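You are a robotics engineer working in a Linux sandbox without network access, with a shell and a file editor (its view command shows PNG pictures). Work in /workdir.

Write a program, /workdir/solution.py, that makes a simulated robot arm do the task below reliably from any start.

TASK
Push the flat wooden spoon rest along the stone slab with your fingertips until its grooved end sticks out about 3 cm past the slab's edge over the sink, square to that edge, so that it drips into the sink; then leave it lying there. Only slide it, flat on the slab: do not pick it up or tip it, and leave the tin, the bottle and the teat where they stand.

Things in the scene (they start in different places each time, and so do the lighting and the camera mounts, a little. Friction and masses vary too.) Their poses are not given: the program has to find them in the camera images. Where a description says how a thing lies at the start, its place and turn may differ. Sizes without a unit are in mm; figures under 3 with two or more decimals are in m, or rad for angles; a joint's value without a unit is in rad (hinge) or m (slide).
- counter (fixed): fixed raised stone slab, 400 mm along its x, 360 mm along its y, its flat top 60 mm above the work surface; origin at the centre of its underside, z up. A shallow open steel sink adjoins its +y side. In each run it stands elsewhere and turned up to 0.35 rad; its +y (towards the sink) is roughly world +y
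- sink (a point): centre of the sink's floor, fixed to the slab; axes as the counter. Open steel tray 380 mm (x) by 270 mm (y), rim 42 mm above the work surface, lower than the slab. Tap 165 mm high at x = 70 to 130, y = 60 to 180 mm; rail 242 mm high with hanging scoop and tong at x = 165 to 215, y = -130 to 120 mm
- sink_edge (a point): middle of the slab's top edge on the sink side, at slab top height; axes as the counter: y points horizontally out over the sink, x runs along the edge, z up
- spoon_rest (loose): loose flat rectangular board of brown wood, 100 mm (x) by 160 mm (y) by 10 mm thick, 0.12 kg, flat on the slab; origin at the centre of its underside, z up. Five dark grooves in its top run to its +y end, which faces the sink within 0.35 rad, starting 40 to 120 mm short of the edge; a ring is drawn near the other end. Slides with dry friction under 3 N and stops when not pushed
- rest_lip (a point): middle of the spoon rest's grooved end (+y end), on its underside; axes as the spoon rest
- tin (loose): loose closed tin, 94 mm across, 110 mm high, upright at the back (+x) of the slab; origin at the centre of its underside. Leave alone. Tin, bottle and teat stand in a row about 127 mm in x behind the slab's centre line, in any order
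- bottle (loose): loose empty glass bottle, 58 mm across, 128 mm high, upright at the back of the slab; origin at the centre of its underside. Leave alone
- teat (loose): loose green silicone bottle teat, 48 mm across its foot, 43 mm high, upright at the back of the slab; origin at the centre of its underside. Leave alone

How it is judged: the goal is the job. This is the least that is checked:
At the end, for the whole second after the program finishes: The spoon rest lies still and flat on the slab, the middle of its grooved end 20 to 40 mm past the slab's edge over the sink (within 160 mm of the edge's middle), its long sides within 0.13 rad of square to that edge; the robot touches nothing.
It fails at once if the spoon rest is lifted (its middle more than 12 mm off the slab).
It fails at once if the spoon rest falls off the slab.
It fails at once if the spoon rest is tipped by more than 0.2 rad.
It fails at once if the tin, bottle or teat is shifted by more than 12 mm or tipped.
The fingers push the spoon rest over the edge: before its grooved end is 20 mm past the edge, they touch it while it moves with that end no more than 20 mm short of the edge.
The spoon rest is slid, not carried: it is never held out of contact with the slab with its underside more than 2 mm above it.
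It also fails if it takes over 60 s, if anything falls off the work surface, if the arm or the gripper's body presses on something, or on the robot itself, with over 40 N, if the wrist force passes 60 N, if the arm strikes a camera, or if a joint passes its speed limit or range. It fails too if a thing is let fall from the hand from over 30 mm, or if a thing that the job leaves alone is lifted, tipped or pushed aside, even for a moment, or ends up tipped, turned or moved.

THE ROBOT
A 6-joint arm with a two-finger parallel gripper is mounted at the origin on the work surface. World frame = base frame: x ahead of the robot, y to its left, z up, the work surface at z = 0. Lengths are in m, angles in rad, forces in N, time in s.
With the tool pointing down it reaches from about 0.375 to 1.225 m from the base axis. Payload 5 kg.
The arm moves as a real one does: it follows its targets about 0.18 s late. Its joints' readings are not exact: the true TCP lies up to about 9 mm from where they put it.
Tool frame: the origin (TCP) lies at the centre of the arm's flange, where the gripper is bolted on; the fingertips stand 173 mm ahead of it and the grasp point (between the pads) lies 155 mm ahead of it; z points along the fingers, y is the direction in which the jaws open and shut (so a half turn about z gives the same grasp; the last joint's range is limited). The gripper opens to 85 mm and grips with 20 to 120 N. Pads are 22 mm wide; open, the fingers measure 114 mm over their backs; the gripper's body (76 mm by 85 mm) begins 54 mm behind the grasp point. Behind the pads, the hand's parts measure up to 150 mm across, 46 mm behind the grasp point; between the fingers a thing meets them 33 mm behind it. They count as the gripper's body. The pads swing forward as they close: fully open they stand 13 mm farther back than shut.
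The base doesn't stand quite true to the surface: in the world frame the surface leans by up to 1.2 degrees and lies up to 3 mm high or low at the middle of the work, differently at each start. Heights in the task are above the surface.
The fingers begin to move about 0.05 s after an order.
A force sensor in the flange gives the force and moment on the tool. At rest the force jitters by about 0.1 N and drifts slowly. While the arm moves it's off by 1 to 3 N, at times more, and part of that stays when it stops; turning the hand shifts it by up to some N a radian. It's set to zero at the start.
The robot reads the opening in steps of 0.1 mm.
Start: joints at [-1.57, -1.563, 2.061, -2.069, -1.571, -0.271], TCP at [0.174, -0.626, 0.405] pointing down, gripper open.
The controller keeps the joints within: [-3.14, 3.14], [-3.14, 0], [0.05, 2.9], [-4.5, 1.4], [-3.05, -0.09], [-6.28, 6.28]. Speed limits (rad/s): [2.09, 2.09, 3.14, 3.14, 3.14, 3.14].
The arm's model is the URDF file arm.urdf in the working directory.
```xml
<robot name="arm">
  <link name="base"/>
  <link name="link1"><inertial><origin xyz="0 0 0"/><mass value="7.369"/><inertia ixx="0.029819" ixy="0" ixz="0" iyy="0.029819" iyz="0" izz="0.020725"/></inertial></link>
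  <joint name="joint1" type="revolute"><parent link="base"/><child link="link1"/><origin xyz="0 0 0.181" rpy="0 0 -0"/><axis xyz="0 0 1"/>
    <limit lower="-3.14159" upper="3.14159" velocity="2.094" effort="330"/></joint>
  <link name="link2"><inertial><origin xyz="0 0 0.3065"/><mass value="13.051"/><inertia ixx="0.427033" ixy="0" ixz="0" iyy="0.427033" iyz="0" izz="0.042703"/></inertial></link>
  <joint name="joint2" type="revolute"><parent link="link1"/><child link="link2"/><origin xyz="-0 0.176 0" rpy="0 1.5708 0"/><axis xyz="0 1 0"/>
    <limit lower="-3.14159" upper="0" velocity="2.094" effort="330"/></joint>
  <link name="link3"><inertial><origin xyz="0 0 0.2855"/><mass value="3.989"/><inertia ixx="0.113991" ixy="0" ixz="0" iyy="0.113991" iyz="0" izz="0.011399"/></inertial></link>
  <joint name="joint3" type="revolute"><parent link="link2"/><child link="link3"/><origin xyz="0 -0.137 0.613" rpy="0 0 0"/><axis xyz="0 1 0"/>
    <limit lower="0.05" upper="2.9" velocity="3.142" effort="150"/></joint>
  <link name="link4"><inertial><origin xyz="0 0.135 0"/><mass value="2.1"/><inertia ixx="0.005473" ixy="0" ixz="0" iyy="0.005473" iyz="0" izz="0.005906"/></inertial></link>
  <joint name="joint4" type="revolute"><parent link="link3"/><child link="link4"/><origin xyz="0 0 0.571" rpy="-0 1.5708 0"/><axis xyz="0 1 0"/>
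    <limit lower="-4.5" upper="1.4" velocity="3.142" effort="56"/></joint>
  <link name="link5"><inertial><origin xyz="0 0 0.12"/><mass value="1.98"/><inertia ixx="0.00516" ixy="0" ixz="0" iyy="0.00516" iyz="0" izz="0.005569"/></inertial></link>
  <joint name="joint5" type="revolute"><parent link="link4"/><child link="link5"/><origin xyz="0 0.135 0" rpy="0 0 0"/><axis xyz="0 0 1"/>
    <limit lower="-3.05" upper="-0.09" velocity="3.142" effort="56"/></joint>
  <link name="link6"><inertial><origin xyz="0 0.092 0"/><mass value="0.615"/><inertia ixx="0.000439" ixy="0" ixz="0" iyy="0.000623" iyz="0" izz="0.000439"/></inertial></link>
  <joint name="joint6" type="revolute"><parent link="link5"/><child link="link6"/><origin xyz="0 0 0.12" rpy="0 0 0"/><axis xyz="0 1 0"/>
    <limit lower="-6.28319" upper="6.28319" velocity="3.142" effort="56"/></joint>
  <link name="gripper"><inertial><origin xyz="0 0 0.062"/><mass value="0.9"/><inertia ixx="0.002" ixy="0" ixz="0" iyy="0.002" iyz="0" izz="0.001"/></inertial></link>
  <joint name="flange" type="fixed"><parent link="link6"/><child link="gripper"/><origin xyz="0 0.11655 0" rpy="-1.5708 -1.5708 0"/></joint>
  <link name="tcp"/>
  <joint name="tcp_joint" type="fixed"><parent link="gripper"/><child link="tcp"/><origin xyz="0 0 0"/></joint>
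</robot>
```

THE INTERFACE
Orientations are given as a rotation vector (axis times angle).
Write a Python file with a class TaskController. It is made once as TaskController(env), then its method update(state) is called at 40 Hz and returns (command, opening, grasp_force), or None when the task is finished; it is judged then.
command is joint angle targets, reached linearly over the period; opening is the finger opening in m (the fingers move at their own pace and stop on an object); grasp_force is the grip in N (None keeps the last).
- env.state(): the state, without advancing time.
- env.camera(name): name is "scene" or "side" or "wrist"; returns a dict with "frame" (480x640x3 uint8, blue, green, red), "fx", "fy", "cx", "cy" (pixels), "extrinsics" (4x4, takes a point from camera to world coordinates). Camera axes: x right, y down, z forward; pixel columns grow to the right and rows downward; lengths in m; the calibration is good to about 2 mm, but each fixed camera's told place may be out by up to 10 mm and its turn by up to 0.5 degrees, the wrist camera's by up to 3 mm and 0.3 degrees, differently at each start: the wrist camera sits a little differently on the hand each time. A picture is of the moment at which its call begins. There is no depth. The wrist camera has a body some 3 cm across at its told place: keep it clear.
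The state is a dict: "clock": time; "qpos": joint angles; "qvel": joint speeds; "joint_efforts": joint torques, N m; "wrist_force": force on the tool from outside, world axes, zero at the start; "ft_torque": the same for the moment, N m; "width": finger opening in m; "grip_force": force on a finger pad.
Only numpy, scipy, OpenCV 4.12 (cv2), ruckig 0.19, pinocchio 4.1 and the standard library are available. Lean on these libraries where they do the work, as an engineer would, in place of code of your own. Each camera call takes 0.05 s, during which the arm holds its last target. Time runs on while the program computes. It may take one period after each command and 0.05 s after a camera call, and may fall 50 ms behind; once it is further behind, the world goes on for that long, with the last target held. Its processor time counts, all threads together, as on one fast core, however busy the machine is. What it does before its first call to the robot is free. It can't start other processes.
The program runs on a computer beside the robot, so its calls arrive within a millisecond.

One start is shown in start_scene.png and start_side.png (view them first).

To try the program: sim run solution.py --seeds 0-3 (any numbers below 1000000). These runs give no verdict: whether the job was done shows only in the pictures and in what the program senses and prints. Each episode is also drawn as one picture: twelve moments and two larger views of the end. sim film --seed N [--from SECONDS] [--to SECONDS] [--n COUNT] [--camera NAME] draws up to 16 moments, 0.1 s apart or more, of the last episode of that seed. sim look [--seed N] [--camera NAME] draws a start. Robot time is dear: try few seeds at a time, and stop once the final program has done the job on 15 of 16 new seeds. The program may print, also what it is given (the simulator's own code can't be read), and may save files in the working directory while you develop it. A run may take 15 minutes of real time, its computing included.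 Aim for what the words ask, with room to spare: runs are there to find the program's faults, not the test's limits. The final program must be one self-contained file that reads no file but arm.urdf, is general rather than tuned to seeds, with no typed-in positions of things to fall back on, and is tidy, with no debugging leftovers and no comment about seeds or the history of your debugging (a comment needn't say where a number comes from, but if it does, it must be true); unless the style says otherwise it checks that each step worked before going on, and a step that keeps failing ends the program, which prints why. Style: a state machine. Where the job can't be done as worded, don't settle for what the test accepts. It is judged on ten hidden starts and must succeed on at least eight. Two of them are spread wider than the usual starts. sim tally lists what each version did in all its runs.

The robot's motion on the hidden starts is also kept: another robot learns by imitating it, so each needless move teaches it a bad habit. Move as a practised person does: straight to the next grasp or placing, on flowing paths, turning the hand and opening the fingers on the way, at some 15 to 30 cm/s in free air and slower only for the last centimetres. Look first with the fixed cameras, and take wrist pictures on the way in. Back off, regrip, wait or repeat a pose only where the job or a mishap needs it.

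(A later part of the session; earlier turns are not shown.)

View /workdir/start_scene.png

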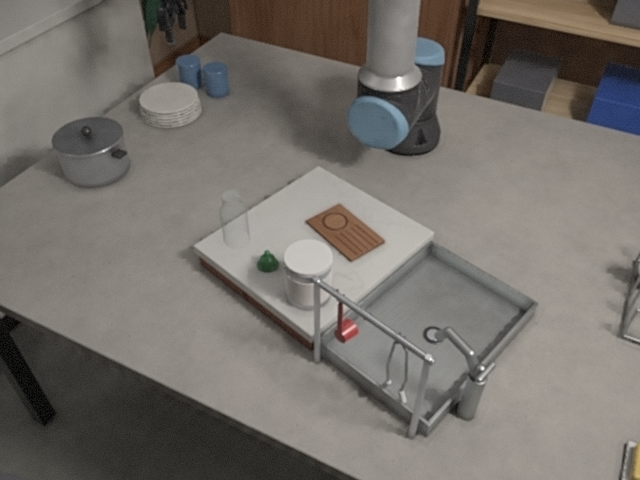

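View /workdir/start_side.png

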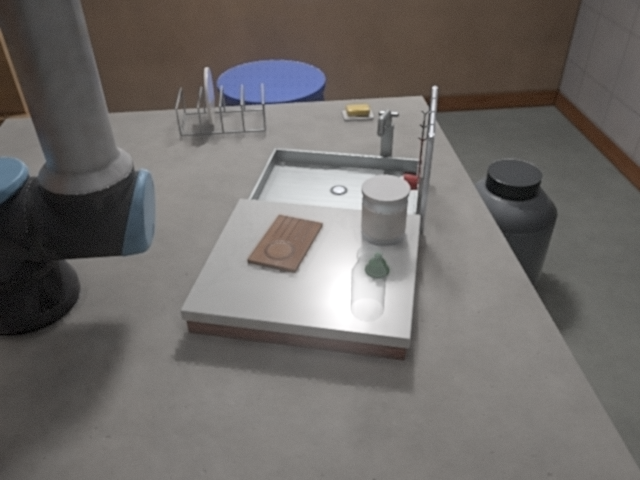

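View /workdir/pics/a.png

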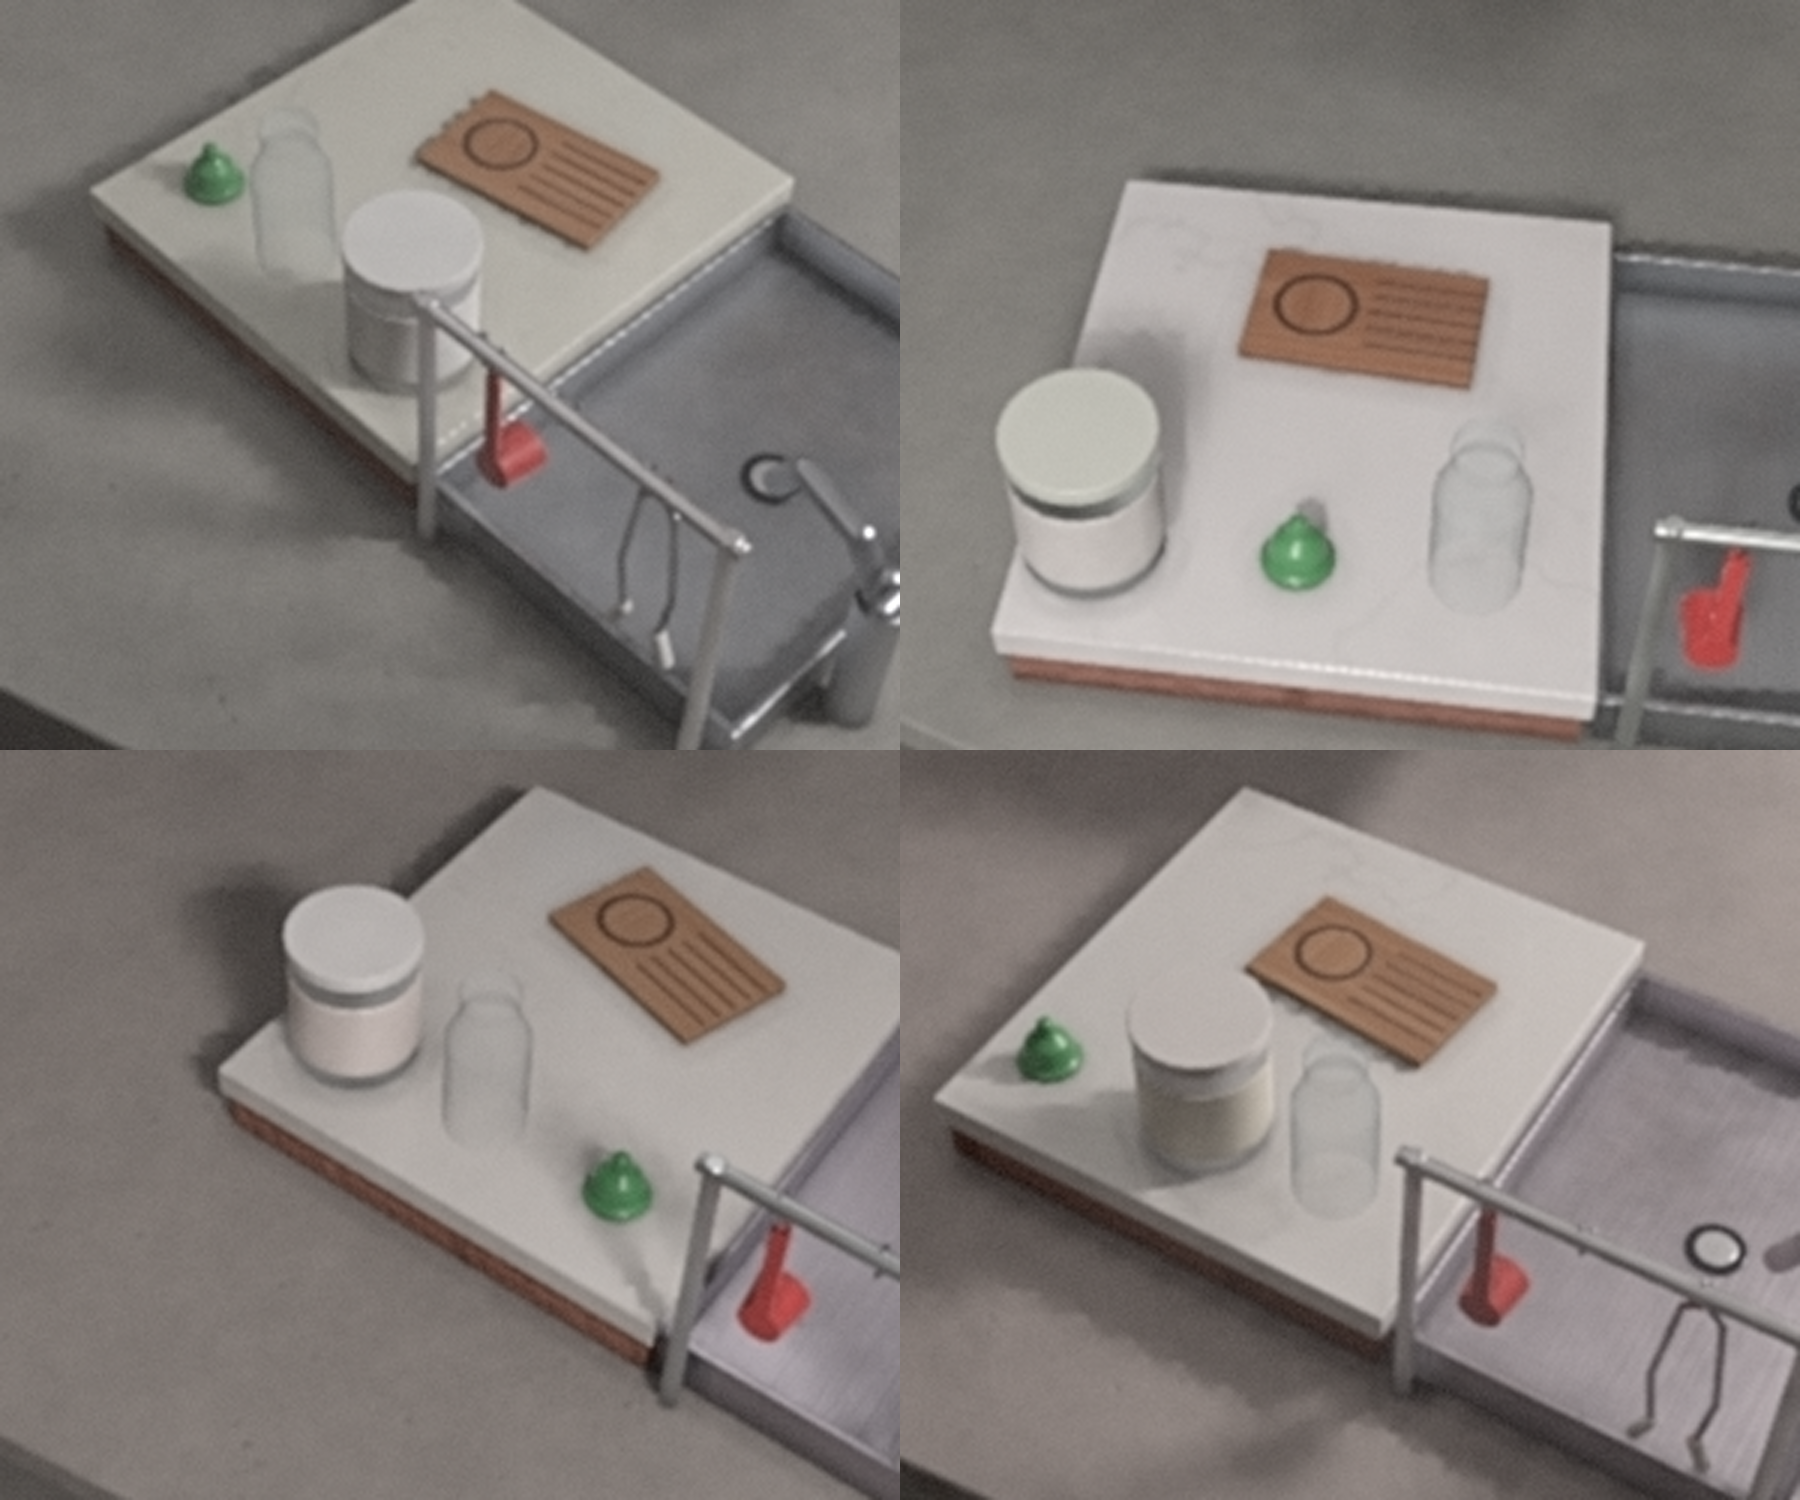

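```bash
cd /workdir; for s in $(seq 10 39); do sim look --seed $s >/dev/null; done; python3 -c "
import cv2,numpy as np
t=[cv2.resize(cv2.imread(f'pics/look_{s}.png')[100:460,140:620],(360,270),interpolation=cv2.INTER_AREA) for s in range(10,40)]
cv2.imwrite('pics/a.png',np.vstack([np.hstack(t[k:k+5]) for k in range(0,30,5)]))"
```

View /workdir/pics/a.png

```text
[ WARN:0@0.181] global loadsave.cpp:275 findDecoder imread_('pics/look_34.png'): can't open/read file: check file path/integrity
Traceback (most recent call last):
  File "<string>", line 3, in <module>
    t=[cv2.resize(cv2.imread(f'pics/look_{s}.png')[100:460,140:620],(360,270),interpolation=cv2.INTER_AREA) for s in range(10,40)]
                  ~~~~~~~~~~~~~~~~~~~~~~~~~~~~~~~~^^^^^^^^^^^^^^^^^
TypeError: 'NoneType' object is not subscriptable
```

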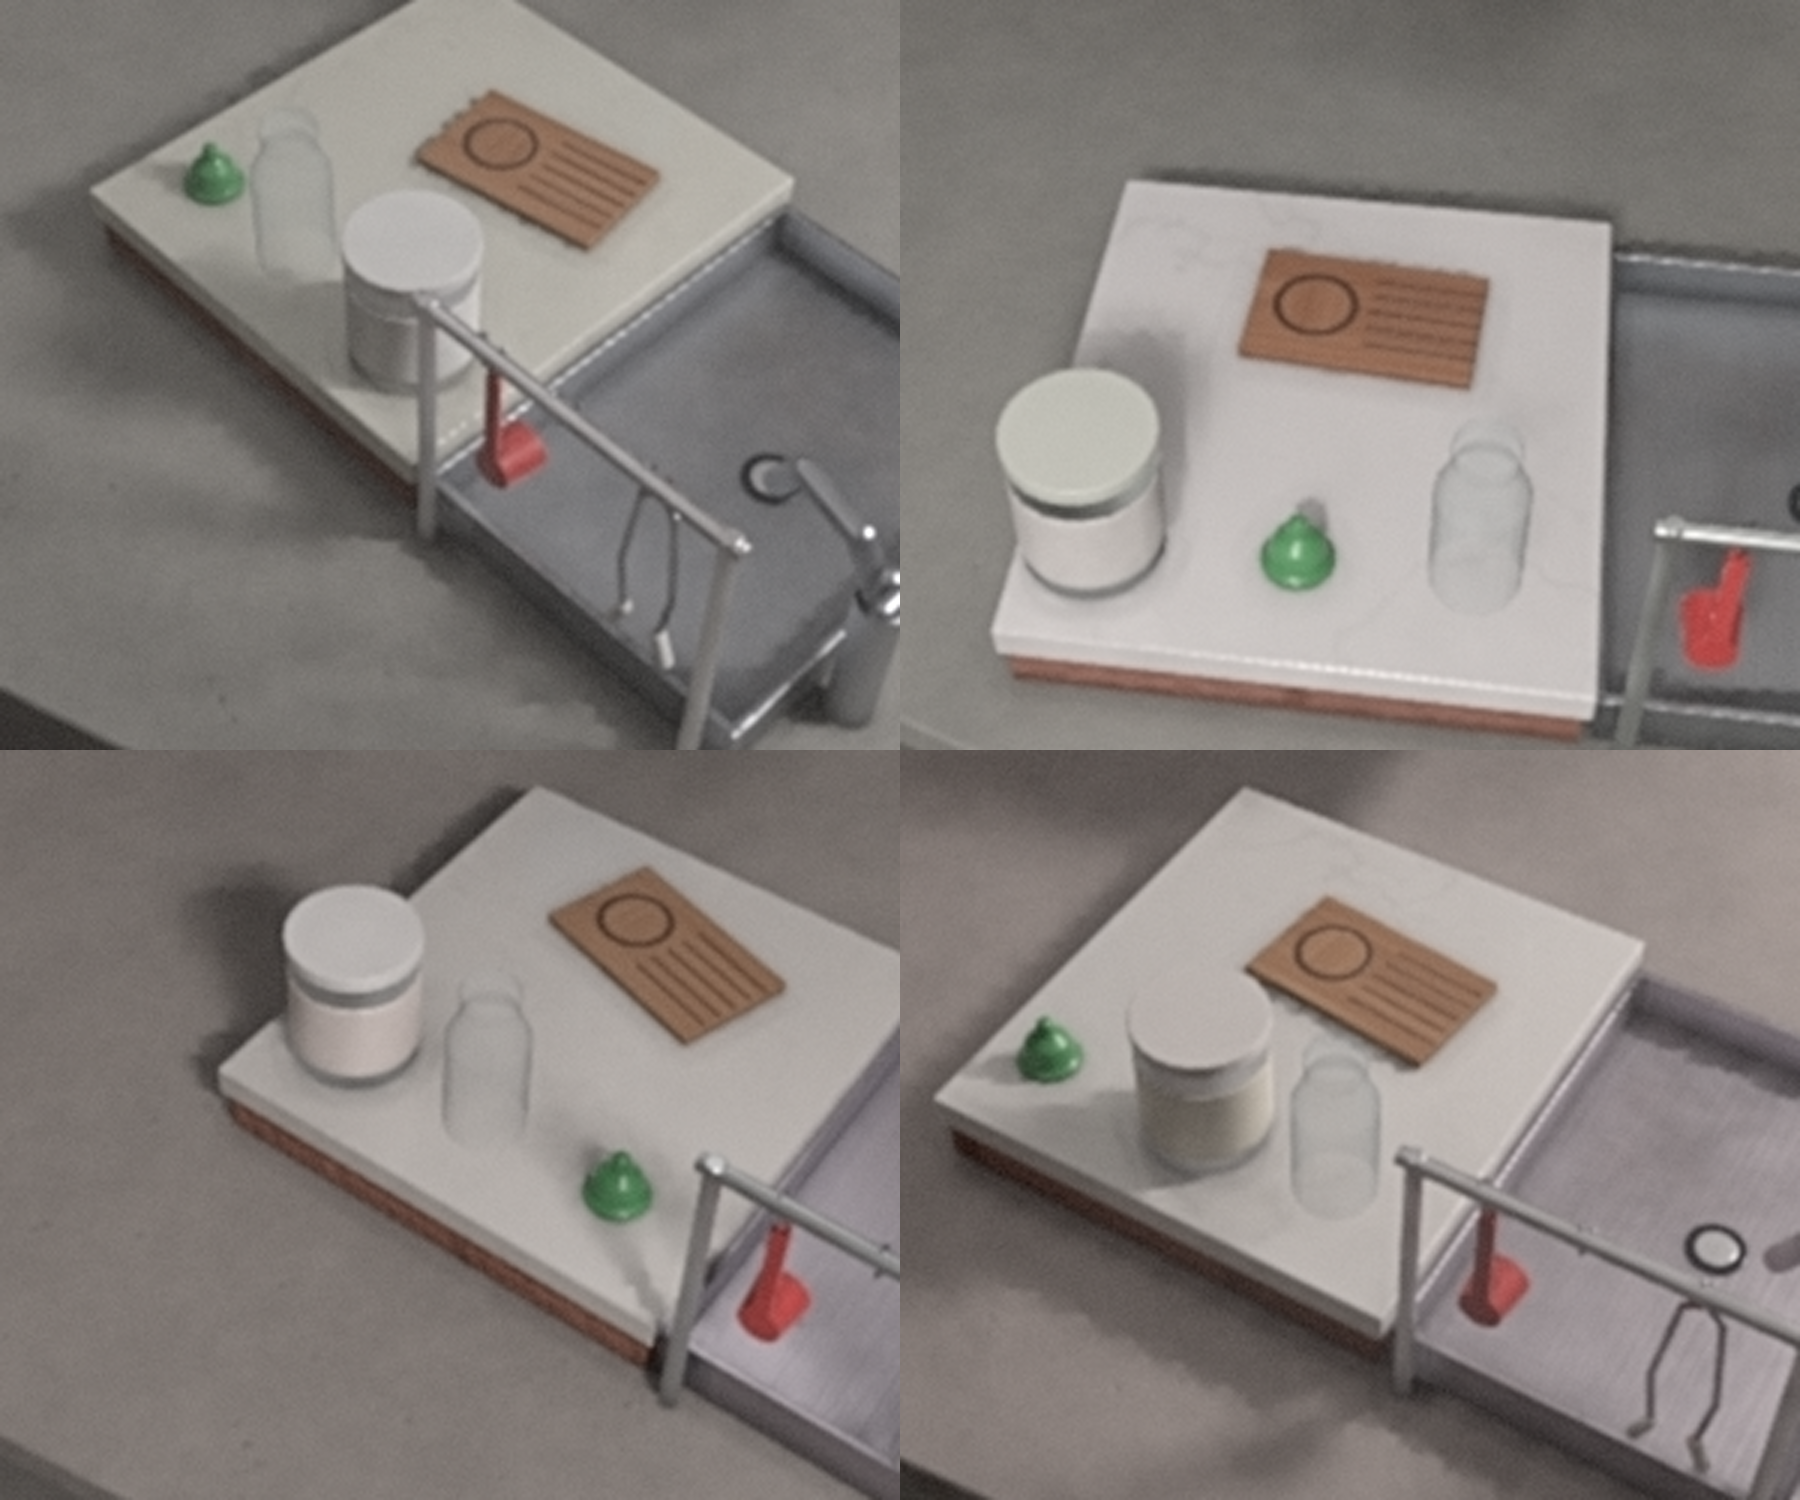

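```bash
cd /workdir; ls pics; sim look --seed 34; python3 -c "
import cv2,numpy as np
t=[cv2.resize(cv2.imread(f'pics/look_{s}.png')[100:460,140:620],(400,300),interpolation=cv2.INTER_AREA) for s in range(10,34)]
cv2.imwrite('pics/a.png',np.vstack([np.hstack(t[k:k+4]) for k in range(0,24,4)]))"
```

View /workdir/pics/a.png

```text
a.png
b.png
look_1.png
look_10.png
look_11.png
look_12.png
look_13.png
look_14.png
look_15.png
look_16.png
look_17.png
look_18.png
look_19.png
look_2.png
look_20.png
look_21.png
look_22.png
look_23.png
look_24.png
look_25.png
look_26.png
look_27.png
look_28.png
look_29.png
look_3.png
look_30.png
look_31.png
look_32.png
look_33.png
look_4.png
look_5.png
look_6.png
look_7.png
look_8.png
look_9.png
picture: /workdir/pics/look_34.png
```

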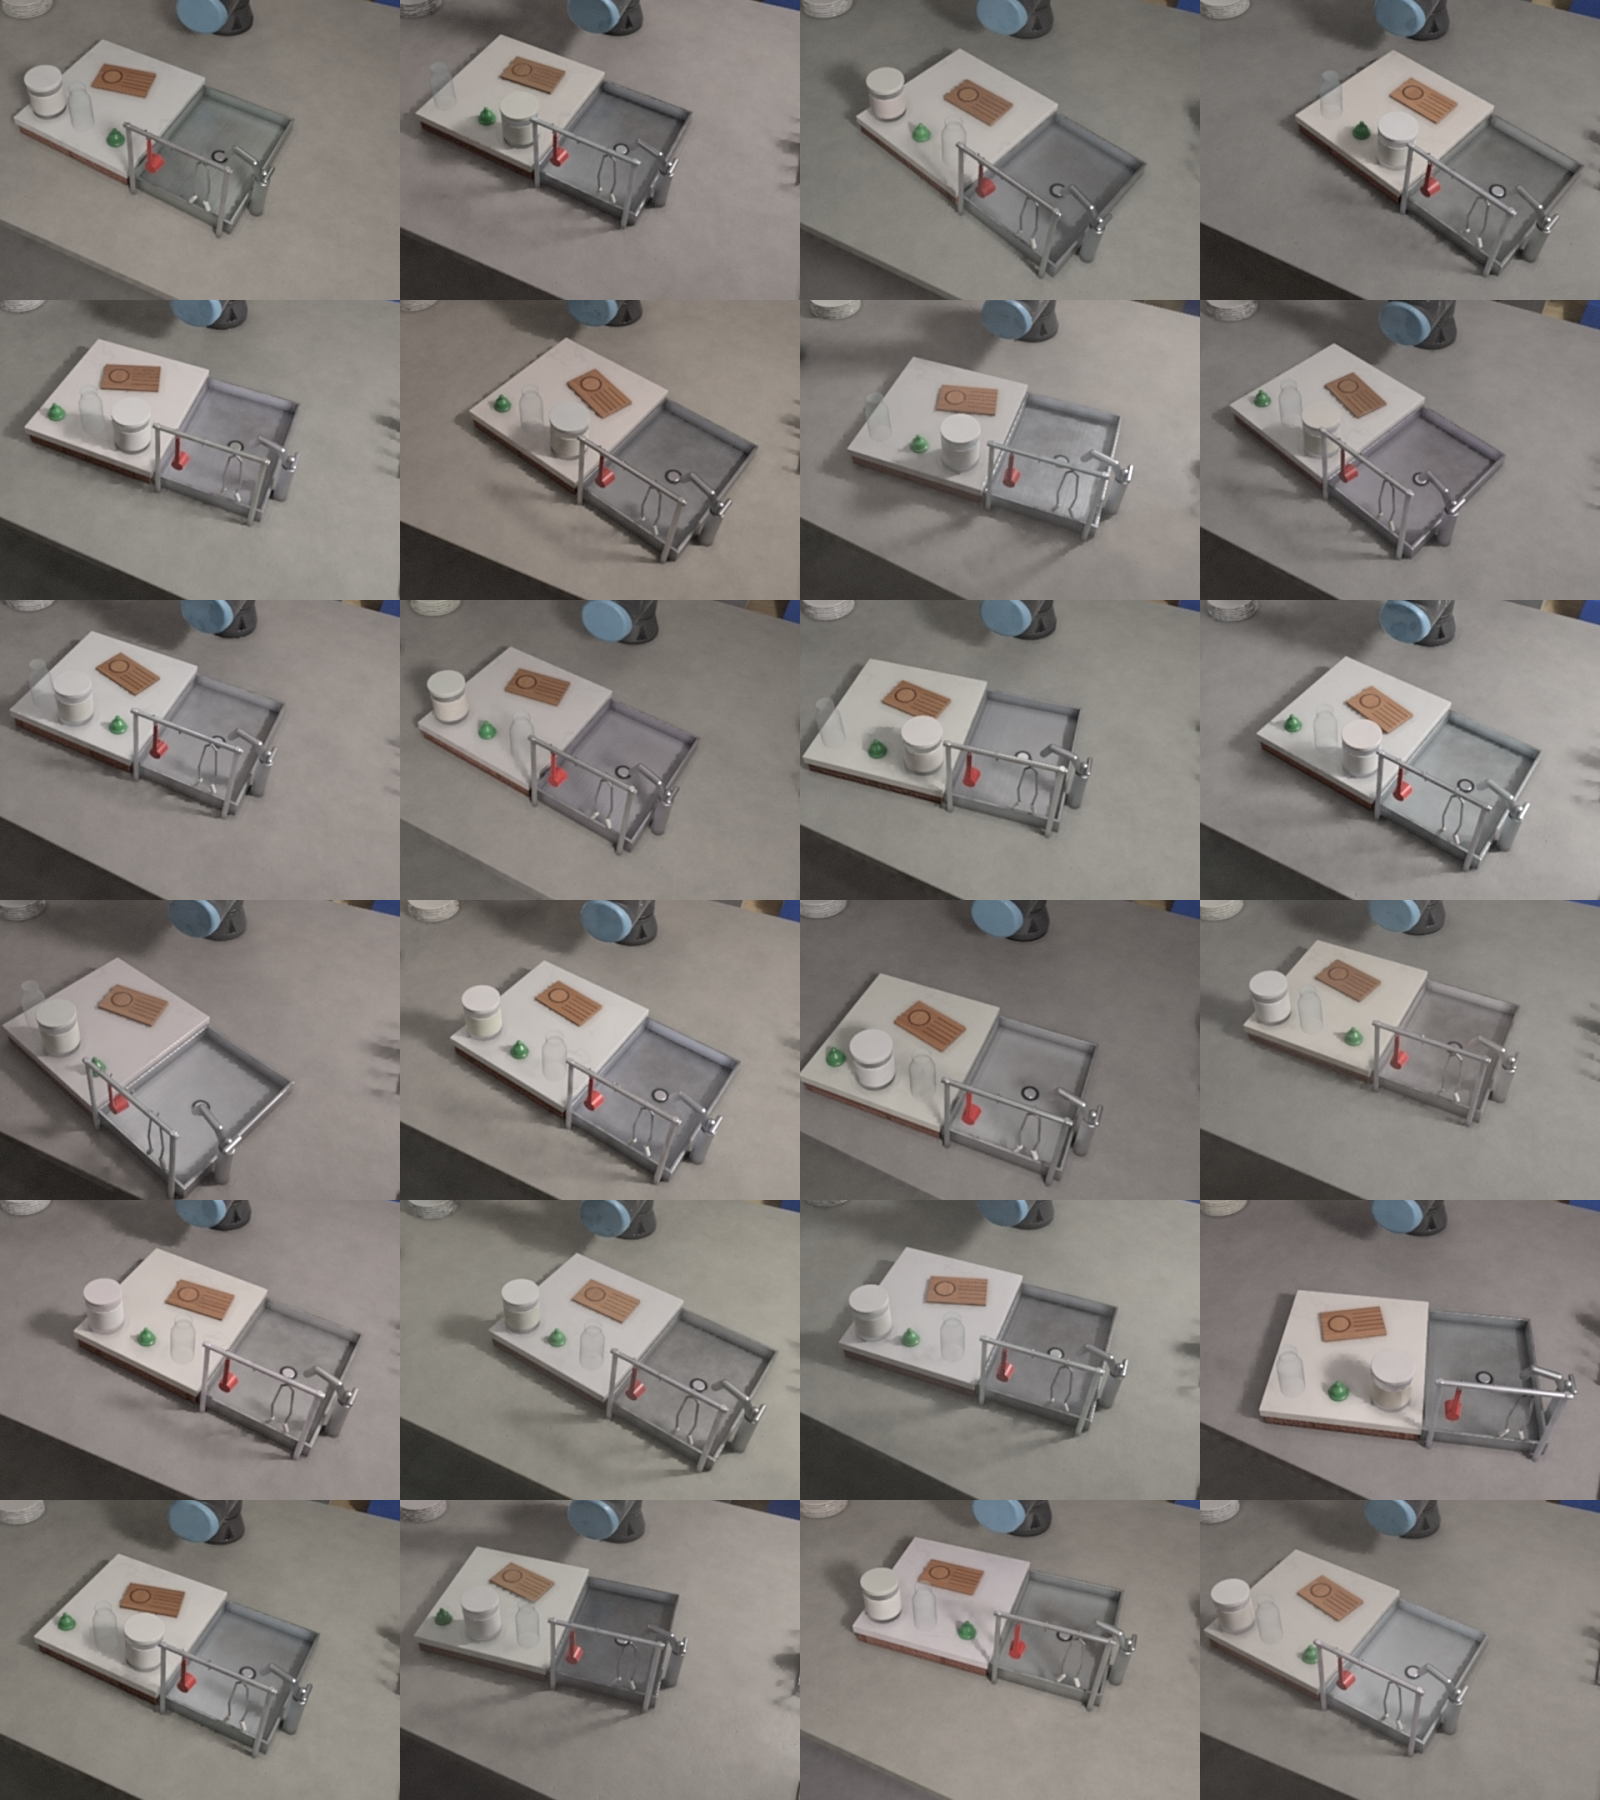

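```bash
cd /workdir; cat > dev/vis.py <<'E'
import cv2
import numpy as np
import pinocchio as pin
from scipy.optimize import least_squares

cv2.setNumThreads(1)

# Things are boxes (x, y, height) whose frames lie in the plane of the slab's top.
SLAB_TOP = 0.060
SLAB_SIZE = (0.400, 0.360)
SLAB_HEIGHTS = (-0.020, 0.0)      # the pale stone plate, without its dark plinth
REST_SIZE = (0.100, 0.160)
REST_HEIGHTS = (0.0, 0.010)


def planar(x, y, yaw, z=0.0):
    return pin.SE3(pin.rpy.rpyToMatrix(0.0, 0.0, yaw), np.array([x, y, z], float))


def yaw_of(pose):
    return float(np.arctan2(pose.rotation[1, 0], pose.rotation[0, 0]))


def moved(pose, points):
    return points @ pose.rotation.T + pose.translation


class Picture:
    """A calibrated camera picture in which boxes of known size can be found."""

    def __init__(self, shot):
        extrinsics = np.asarray(shot["extrinsics"], float)
        self.camera = pin.SE3(extrinsics[:3, :3], extrinsics[:3, 3])
        self.intrinsics = np.array([[shot["fx"], 0, shot["cx"]], [0, shot["fy"], shot["cy"]], [0, 0, 1]])
        blue, green, red = cv2.split(cv2.GaussianBlur(shot["frame"].astype(np.float32), (0, 0), 0.7))
        self.brownness = np.clip((red - blue) / (red + blue + 30), -0.1, 0.4)
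        self.paleness = np.log(blue + green + 40)

    def project(self, pose, points):
        rays = moved(self.camera.actInv(pose), points) @ self.intrinsics.T
        return rays[..., :2] / rays[..., 2:]

    def search(self, channel, size, around, reach, turns, cell, band):
        """Coarse pose near `around` of the rectangle that stands out most from its surroundings."""
        inner = np.round(np.array(size) / cell).astype(int)
        rim = round(band / cell)
        template = np.zeros((inner[1] + 2 * rim, inner[0] + 2 * rim), np.float32)
        template[:] = -1
        template[rim:-rim, rim:-rim] = 1
        template[2 * rim:-2 * rim, 2 * rim:-2 * rim] = 0
        template[template > 0] /= np.sum(template > 0)
        template[template < 0] /= np.sum(template < 0)
        margin = round(reach / cell)
        width, height = template.shape[1] + 2 * margin, template.shape[0] + 2 * margin
        cells = np.array([[cell, 0, -cell * (width - 1) / 2], [0, cell, -cell * (height - 1) / 2], [0, 0, 1]])
        candidates = []
        for turn in turns:
            frame = around * planar(0, 0, turn)
            homography = self.intrinsics @ self.camera.actInv(frame).homogeneous[:3, [0, 1, 3]] @ cells
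            plan_view = cv2.warpPerspective(channel, homography, (width, height), borderMode=cv2.BORDER_REPLICATE,
                                            flags=cv2.INTER_LINEAR | cv2.WARP_INVERSE_MAP)
            _, score, _, (column, row) = cv2.minMaxLoc(cv2.matchTemplate(plan_view, template, cv2.TM_CCORR))
            candidates.append((score, frame * planar((column - margin) * cell, (row - margin) * cell, 0)))
        return max(candidates, key=lambda candidate: candidate[0])[1]

    def outline(self, pose, size, heights, count=30):
        """Points on the four sides of a box's silhouette, and the direction of each side."""
        eye = pose.actInv(self.camera.translation)
        points, tangents = [], []
        for axis, sign in ((0, -1), (0, 1), (1, -1), (1, 1)):
            side = np.zeros((count, 3))
            side[:, axis] = sign * size[axis] / 2
            side[:, 1 - axis] = np.linspace(-0.44, 0.44, count) * size[1 - axis]
            side[:, 2] = heights[0] if sign * eye[axis] > size[axis] / 2 else heights[1]
            points.append(side)
            tangents.append(np.tile(np.cross([0, 0, 1], sign * np.eye(3)[axis]), (count, 1)))
        return np.vstack(points), np.vstack(tangents)

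    def fit(self, channel, size, heights, guess, freedom, spans, min_step):
        """Fit a box's silhouette to the places where `channel` falls going outwards.

        `freedom` is how far the pose may stray from `guess` (x, y, z, then turns about them), and `spans` how far
        to look for edges in each round. Returns the pose and the share of each side that was seen where it should be.
        """
        def pose_at(change):
            change = change * freedom
            return guess * pin.SE3(pin.exp3(change[3:]), change[:3])

        change = np.zeros(6)
        for span in spans:
            pose = pose_at(change)
            points, tangents = self.outline(pose, size, heights)
            pixels = self.project(pose, points)
            along = self.project(pose, points + span * tangents) - pixels
            lengths = np.linalg.norm(along, axis=1, keepdims=True)
            outward = along[:, ::-1] * [-1, 1] / lengths
            reach = max(3.0, lengths.mean())
            offsets = np.arange(-reach, reach, 0.25)
            probes = (pixels[:, None] + offsets[:, None] * outward[:, None]).astype(np.float32)
            profiles = cv2.remap(channel, probes, None, cv2.INTER_LINEAR, borderMode=cv2.BORDER_REPLICATE)
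            falls = cv2.GaussianBlur(profiles[:, :-8] - profiles[:, 8:], (9, 1), 2)
            seen = falls.max(axis=1) > min_step
            edges = pixels + offsets[4:-4][falls.argmax(axis=1), None] * outward

            def misses(change):
                return np.sum((self.project(pose_at(change), points) - edges) * outward, axis=1)

            change = least_squares(lambda c: np.r_[misses(c)[seen], 0.5 * c], change, loss="cauchy",
                                   f_scale=max(0.6, reach / 8), max_nfev=15, ftol=1e-3).x
        self.dbg=(edges,seen,misses(change))
        agreeing = seen & (np.abs(misses(change)) < 1.5)
        return pose_at(change), agreeing.reshape(4, -1).mean(axis=1)


def find_scene(picture):
    turns = np.arange(-1.0, 1.01, 0.1)
    rest = picture.search(picture.brownness, REST_SIZE, planar(0.65, 0, 0, SLAB_TOP + 0.005), 0.42, turns, 0.005, 0.025)
    around = planar(*rest.translation[:2], 0, SLAB_TOP - 0.005)
    slab = picture.search(picture.paleness, SLAB_SIZE, around, 0.16, np.arange(-0.7, 0.71, 0.04), 0.005, 0.015)
    slab = planar(*slab.translation[:2], yaw_of(slab), SLAB_TOP)
    slab, s1 = picture.fit(picture.paleness, SLAB_SIZE, SLAB_HEIGHTS, slab, np.array([.03,.03,.01,.015,.015,.1]), (0.025, 0.012, 0.008), 0.04)
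    d=picture.dbg
    r = slab.actInv(rest)
    rest, s2 = picture.fit(picture.brownness, REST_SIZE, REST_HEIGHTS, slab*planar(*r.translation[:2], yaw_of(r)), np.array([.03,.03,0,0,0,.2]), (0.02, 0.008), 0.04)
    return slab, rest, s1, s2, d, picture.dbg
E
cat > dev/t.py <<'E'
import sys,pickle,time; sys.path.insert(0,'dev')
from vis import *
np.set_printoptions(precision=2,suppress=True,linewidth=200)
S=[pickle.load(open(f'data/s{i}.pkl','rb'))['scene'] for i in range(8)]
for k in range(4,35): S.append(dict(S[6],frame=cv2.imread(f'pics/look_{k}.png')))
T=[]
for i,s in enumerate(S):
    t=time.process_time(); p=Picture(s); slab,rest,s1,s2,d1,d2=find_scene(p); t=time.process_time()-t
    r=slab.actInv(rest)
    print(i,f'{t:.2f}',slab.translation*1e3,np.degrees(pin.rpy.matrixToRpy(slab.rotation)),'rest',r.translation[:2]*1e3,round(yaw_of(r),2),'lip',round(r.act(np.array([0,.08,0]))[1]*1e3-180),s1,s2,*([np.median(d[2].reshape(4,-1),axis=1) for d in(d1,d2)] if i<8 else []))
    im=cv2.resize(s['frame'],None,fx=2,fy=2)
    for e,seen,m in(d1,d2):
        for q,a,b in zip(e,seen,m):
            if a: cv2.circle(im,tuple(np.round(q*2+.5).astype(int)),1,(0,255,0) if abs(b)<1.5 else (0,0,255),-1)
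    T.append(im[260:800,280:920])
cv2.imwrite('pics/a.png',np.vstack([np.hstack(T[k:k+3]) for k in (0,3,6)]))
E
python3 dev/t.py
```

View /workdir/pics/a.png

```text
0 0.07 [465.7  -12.78  55.31] [  0.13  -0.06 -19.13] rest [-57.67  40.67] 0.16 lip -60 [1.   1.   1.   0.87] [1. 1. 1. 1.] [ 0.02  0.01 -0.02  0.  ] [0.56 0.41 0.07 0.15]
1 0.06 [693.98  89.4   52.35] [ 0.53  1.12 18.02] rest [-80.05  13.67] -0.11 lip -87 [1.   1.   0.63 1.  ] [0.57 0.7  0.8  0.6 ] [0.05 0.09 0.1  0.08] [1.32 0.91 0.66 1.2 ]
2 0.06 [555.09  -4.08  51.39] [  1.76   0.46 -16.7 ] rest [-70.99  30.93] -0.31 lip -73 [1.   1.   1.   0.83] [0.4 1.  1.  1. ] [ 0.07  0.07 -0.13 -0.13] [1.53 0.24 1.04 0.26]
3 0.06 [514.91  26.19  54.16] [ 0.41 -0.88  3.19] rest [-85.43  10.31] -0.24 lip -92 [1.   1.   0.57 0.83] [1.   0.   0.07 1.  ] [ 0.04  0.04 -0.15  0.06] [0.18 2.41 2.21 0.16]
4 0.06 [577.29 -35.36  58.13] [ -1.13   0.07 -16.23] rest [-64.38  10.76] -0.23 lip -91 [1.  1.  1.  0.9] [1. 1. 1. 1.] [ 0.07  0.02 -0.09 -0.07] [0.23 0.19 0.55 0.47]
5 0.07 [527.47  98.68  63.79] [ 1.09  0.81 -8.59] rest [-89.25  12.32] -0.36 lip -93 [1.   1.   0.6  0.87] [0.63 0.7  0.87 0.9 ] [-0.01 -0.04 -0.01 -0.04] [1.05 0.99 0.76 0.59]
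6 0.06 [584.9    6.3   60.59] [ 0.64  1.32 -5.06] rest [-58.26  25.61] -0.11 lip -75 [1.   1.   1.   0.87] [0.13 1.   0.87 1.  ] [-0.03 -0.04 -0.05 -0.05] [1.96 0.25 1.21 0.27]
7 0.06 [502.08  -0.91  62.37] [  1.39   0.36 -11.52] rest [-83.73  36.37] 0.23 lip -66 [1.   1.   0.73 0.83] [0.  1.  0.8 1. ] [0.   0.08 0.02 0.12] [2.28 0.16 1.08 0.34]
8 0.06 [517.4  -41.85  68.87] [ -0.77  -0.11 -14.77] rest [-68.4   -3.46] 0.24 lip -106 [1.  1.  0.7 0.9] [1. 1. 1. 1.]
9 0.06 [532.02  -7.05  58.68] [  0.94   0.67 -20.53] rest [-87.42  42.77] -0.26 lip -60 [1.  1.  1.  0.9] [0. 1. 1. 1.]
10 0.06 [495.55 128.83  44.96] [  0.44   0.26 -15.72] rest [-79.3    3.68] -0.32 lip -100 [1.   1.   0.67 0.87] [0.53 0.5  0.83 0.93]
11 0.07 [507.93 -48.26  39.45] [ 2.09  0.35 -8.8 ] rest [-92.13  42.54] -0.35 lip -62 [1.  1.  1.  0.8] [0. 1. 0. 1.]
12 0.07 [564.06   3.46  69.6 ] [-0.02  0.45 13.39] rest [-71.86  18.81] 0.15 lip -82 [1.  1.  0.6 1. ] [0.   1.   1.   0.97]
13 0.07 [563.83  42.56  75.19] [  0.03   0.36 -18.79] rest [-71.58  -0.71] -0.16 lip -102 [1.   1.   0.67 0.87] [0.47 0.6  0.7  0.63]
14 0.06 [ 554.92 -107.55   54.69] [ 2.2   0.68 -5.9 ] rest [-69.33  -7.53] 0.19 lip -109 [1.   1.   0.73 0.9 ] [0.53 0.6  0.67 0.57]
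15 0.06 [ 539.06 -114.17   57.63] [ 1.17  0.95 -4.44] rest [-83.4   11.65] 0.13 lip -89 [1.  1.  1.  0.7] [0.57 0.57 0.77 0.9 ]
16 0.06 [552.41  28.57  63.6 ] [  1.7    0.18 -17.39] rest [-57.43  21.03] 0.0 lip -79 [1.  1.  0.7 0.9] [0.53 0.67 0.87 0.87]
17 0.06 [498.73 114.45  52.71] [  1.37  -0.44 -17.79] rest [-80.26  30.07] 0.07 lip -70 [1.   1.   1.   0.83] [0.57 0.63 0.83 0.87]
18 0.06 [550.93 -82.89  60.81] [1.17 1.76 1.65] rest [-79.31  -8.24] 0.34 lip -113 [1.  1.  1.  0.8] [0.   1.   0.87 1.  ]
19 0.06 [514.35  44.58  72.86] [  0.87   2.32 -14.97] rest [-68.59  44.44] -0.29 lip -59 [1.   1.   1.   0.77] [0.7  0.83 1.   1.  ]
20 0.06 [561.47 -12.06  34.23] [1.58 0.4  4.4 ] rest [-72.2   44.74] 0.23 lip -57 [1.   1.   1.   0.83] [1.   0.27 1.   0.97]
21 0.06 [536.65 -69.96  40.4 ] [  1.36  -0.76 -18.06] rest [-65.13  36.72] -0.19 lip -65 [1.  1.  1.  0.9] [1.   0.   0.03 1.  ]
22 0.06 [ 539.86 -129.99   69.68] [ 0.36 -0.32 -1.46] rest [-74.67  21.11] -0.29 lip -82 [1.   1.   1.   0.73] [0. 1. 0. 1.]
23 0.06 [570.52 -82.37  44.24] [ 0.75 -0.33 -8.04] rest [-90.68   1.29] 0.14 lip -100 [1.   1.   0.77 0.83] [0.67 0.57 0.53 0.77]
24 0.06 [634.63 -97.31  55.  ] [1.69 0.24 8.45] rest [-61.45  22.38] -0.28 lip -81 [1.   1.   1.   0.87] [0.63 0.43 1.   0.07]
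25 0.06 [553.35  25.36  34.87] [ 1.46 -0.34 -9.1 ] rest [-56.02  33.9 ] -0.21 lip -68 [1.   1.   1.   0.87] [1.   0.   1.   0.97]
26 0.06 [641.87 -66.11  59.19] [ -0.46  -1.74 -17.92] rest [-84.23  -0.73] 0.32 lip -105 [1.  1.  1.  0.9] [0.97 1.   0.63 1.  ]
27 0.06 [580.95  25.61  38.06] [  1.45  -0.3  -10.68] rest [-83.61  -9.88] -0.08 lip -110 [1.   1.   0.63 0.83] [1.  0.  0.8 1. ]
28 0.06 [702.44 -44.82  61.02] [ 0.65 -0.06  3.36] rest [-66.01  38.62] -0.27 lip -64 [1.  1.  1.  0.9] [0.   1.   0.97 1.  ]
29 0.06 [510.36 -41.74  53.31] [ 0.96 -1.22  1.  ] rest [-60.29  -8.74] -0.23 lip -111 [1.   1.   0.6  0.87] [1. 1. 1. 1.]
30 0.06 [532.25  64.65  62.79] [ 2.02  1.32 -6.45] rest [-67.19  44.12] 0.17 lip -57 [1.  1.  0.6 0.9] [0.5  0.6  0.77 0.73]
31 0.06 [499.33 100.21  36.71] [  0.99  -1.06 -10.33] rest [-64.83   8.88] 0.02 lip -91 [1.   1.   0.63 0.83] [1.  1.  0.8 1. ]
32 0.06 [557.76 -28.98  62.07] [ 0.06 -0.4   5.4 ] rest [-67.67  32.16] 0.27 lip -71 [1.   1.   0.6  0.87] [0.93 1.   1.   1.  ]
33 0.06 [685.73  78.07  62.72] [ 0.95 -0.14 18.18] rest [-89.16 -12.37] 0.28 lip -116 [1. 1. 1. 1.] [0. 1. 1. 1.]
34 0.06 [579.4  -27.89  49.09] [ 1.9  -0.51 -3.93] rest [-63.09  17.95] 0.27 lip -85 [1.  1.  1.  0.8] [1.   0.   0.53 1.  ]
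35 0.06 [ 558.13 -124.12   37.78] [ 1.19 -0.38  8.03] rest [-76.32  15.8 ] -0.3 lip -88 [1.  1.  1.  0.9] [1.  0.  1.  0.8]
36 0.06 [513.53 -24.89  73.  ] [1.49 0.39 5.66] rest [-61.94  -8.76] -0.01 lip -109 [1.   1.   0.57 0.9 ] [0.   1.   0.93 1.  ]
37 0.06 [ 579.8  -113.85   32.18] [ 0.69 -0.86 -5.45] rest [-65.25  34.41] -0.19 lip -67 [1.   1.   0.67 0.87] [1. 1. 1. 1.]
38 0.06 [557.76 -28.98  62.07] [ 0.06 -0.4   5.4 ] rest [-67.67  32.16] 0.27 lip -71 [1.   1.   0.6  0.87] [0.93 1.   1.   1.  ]
```

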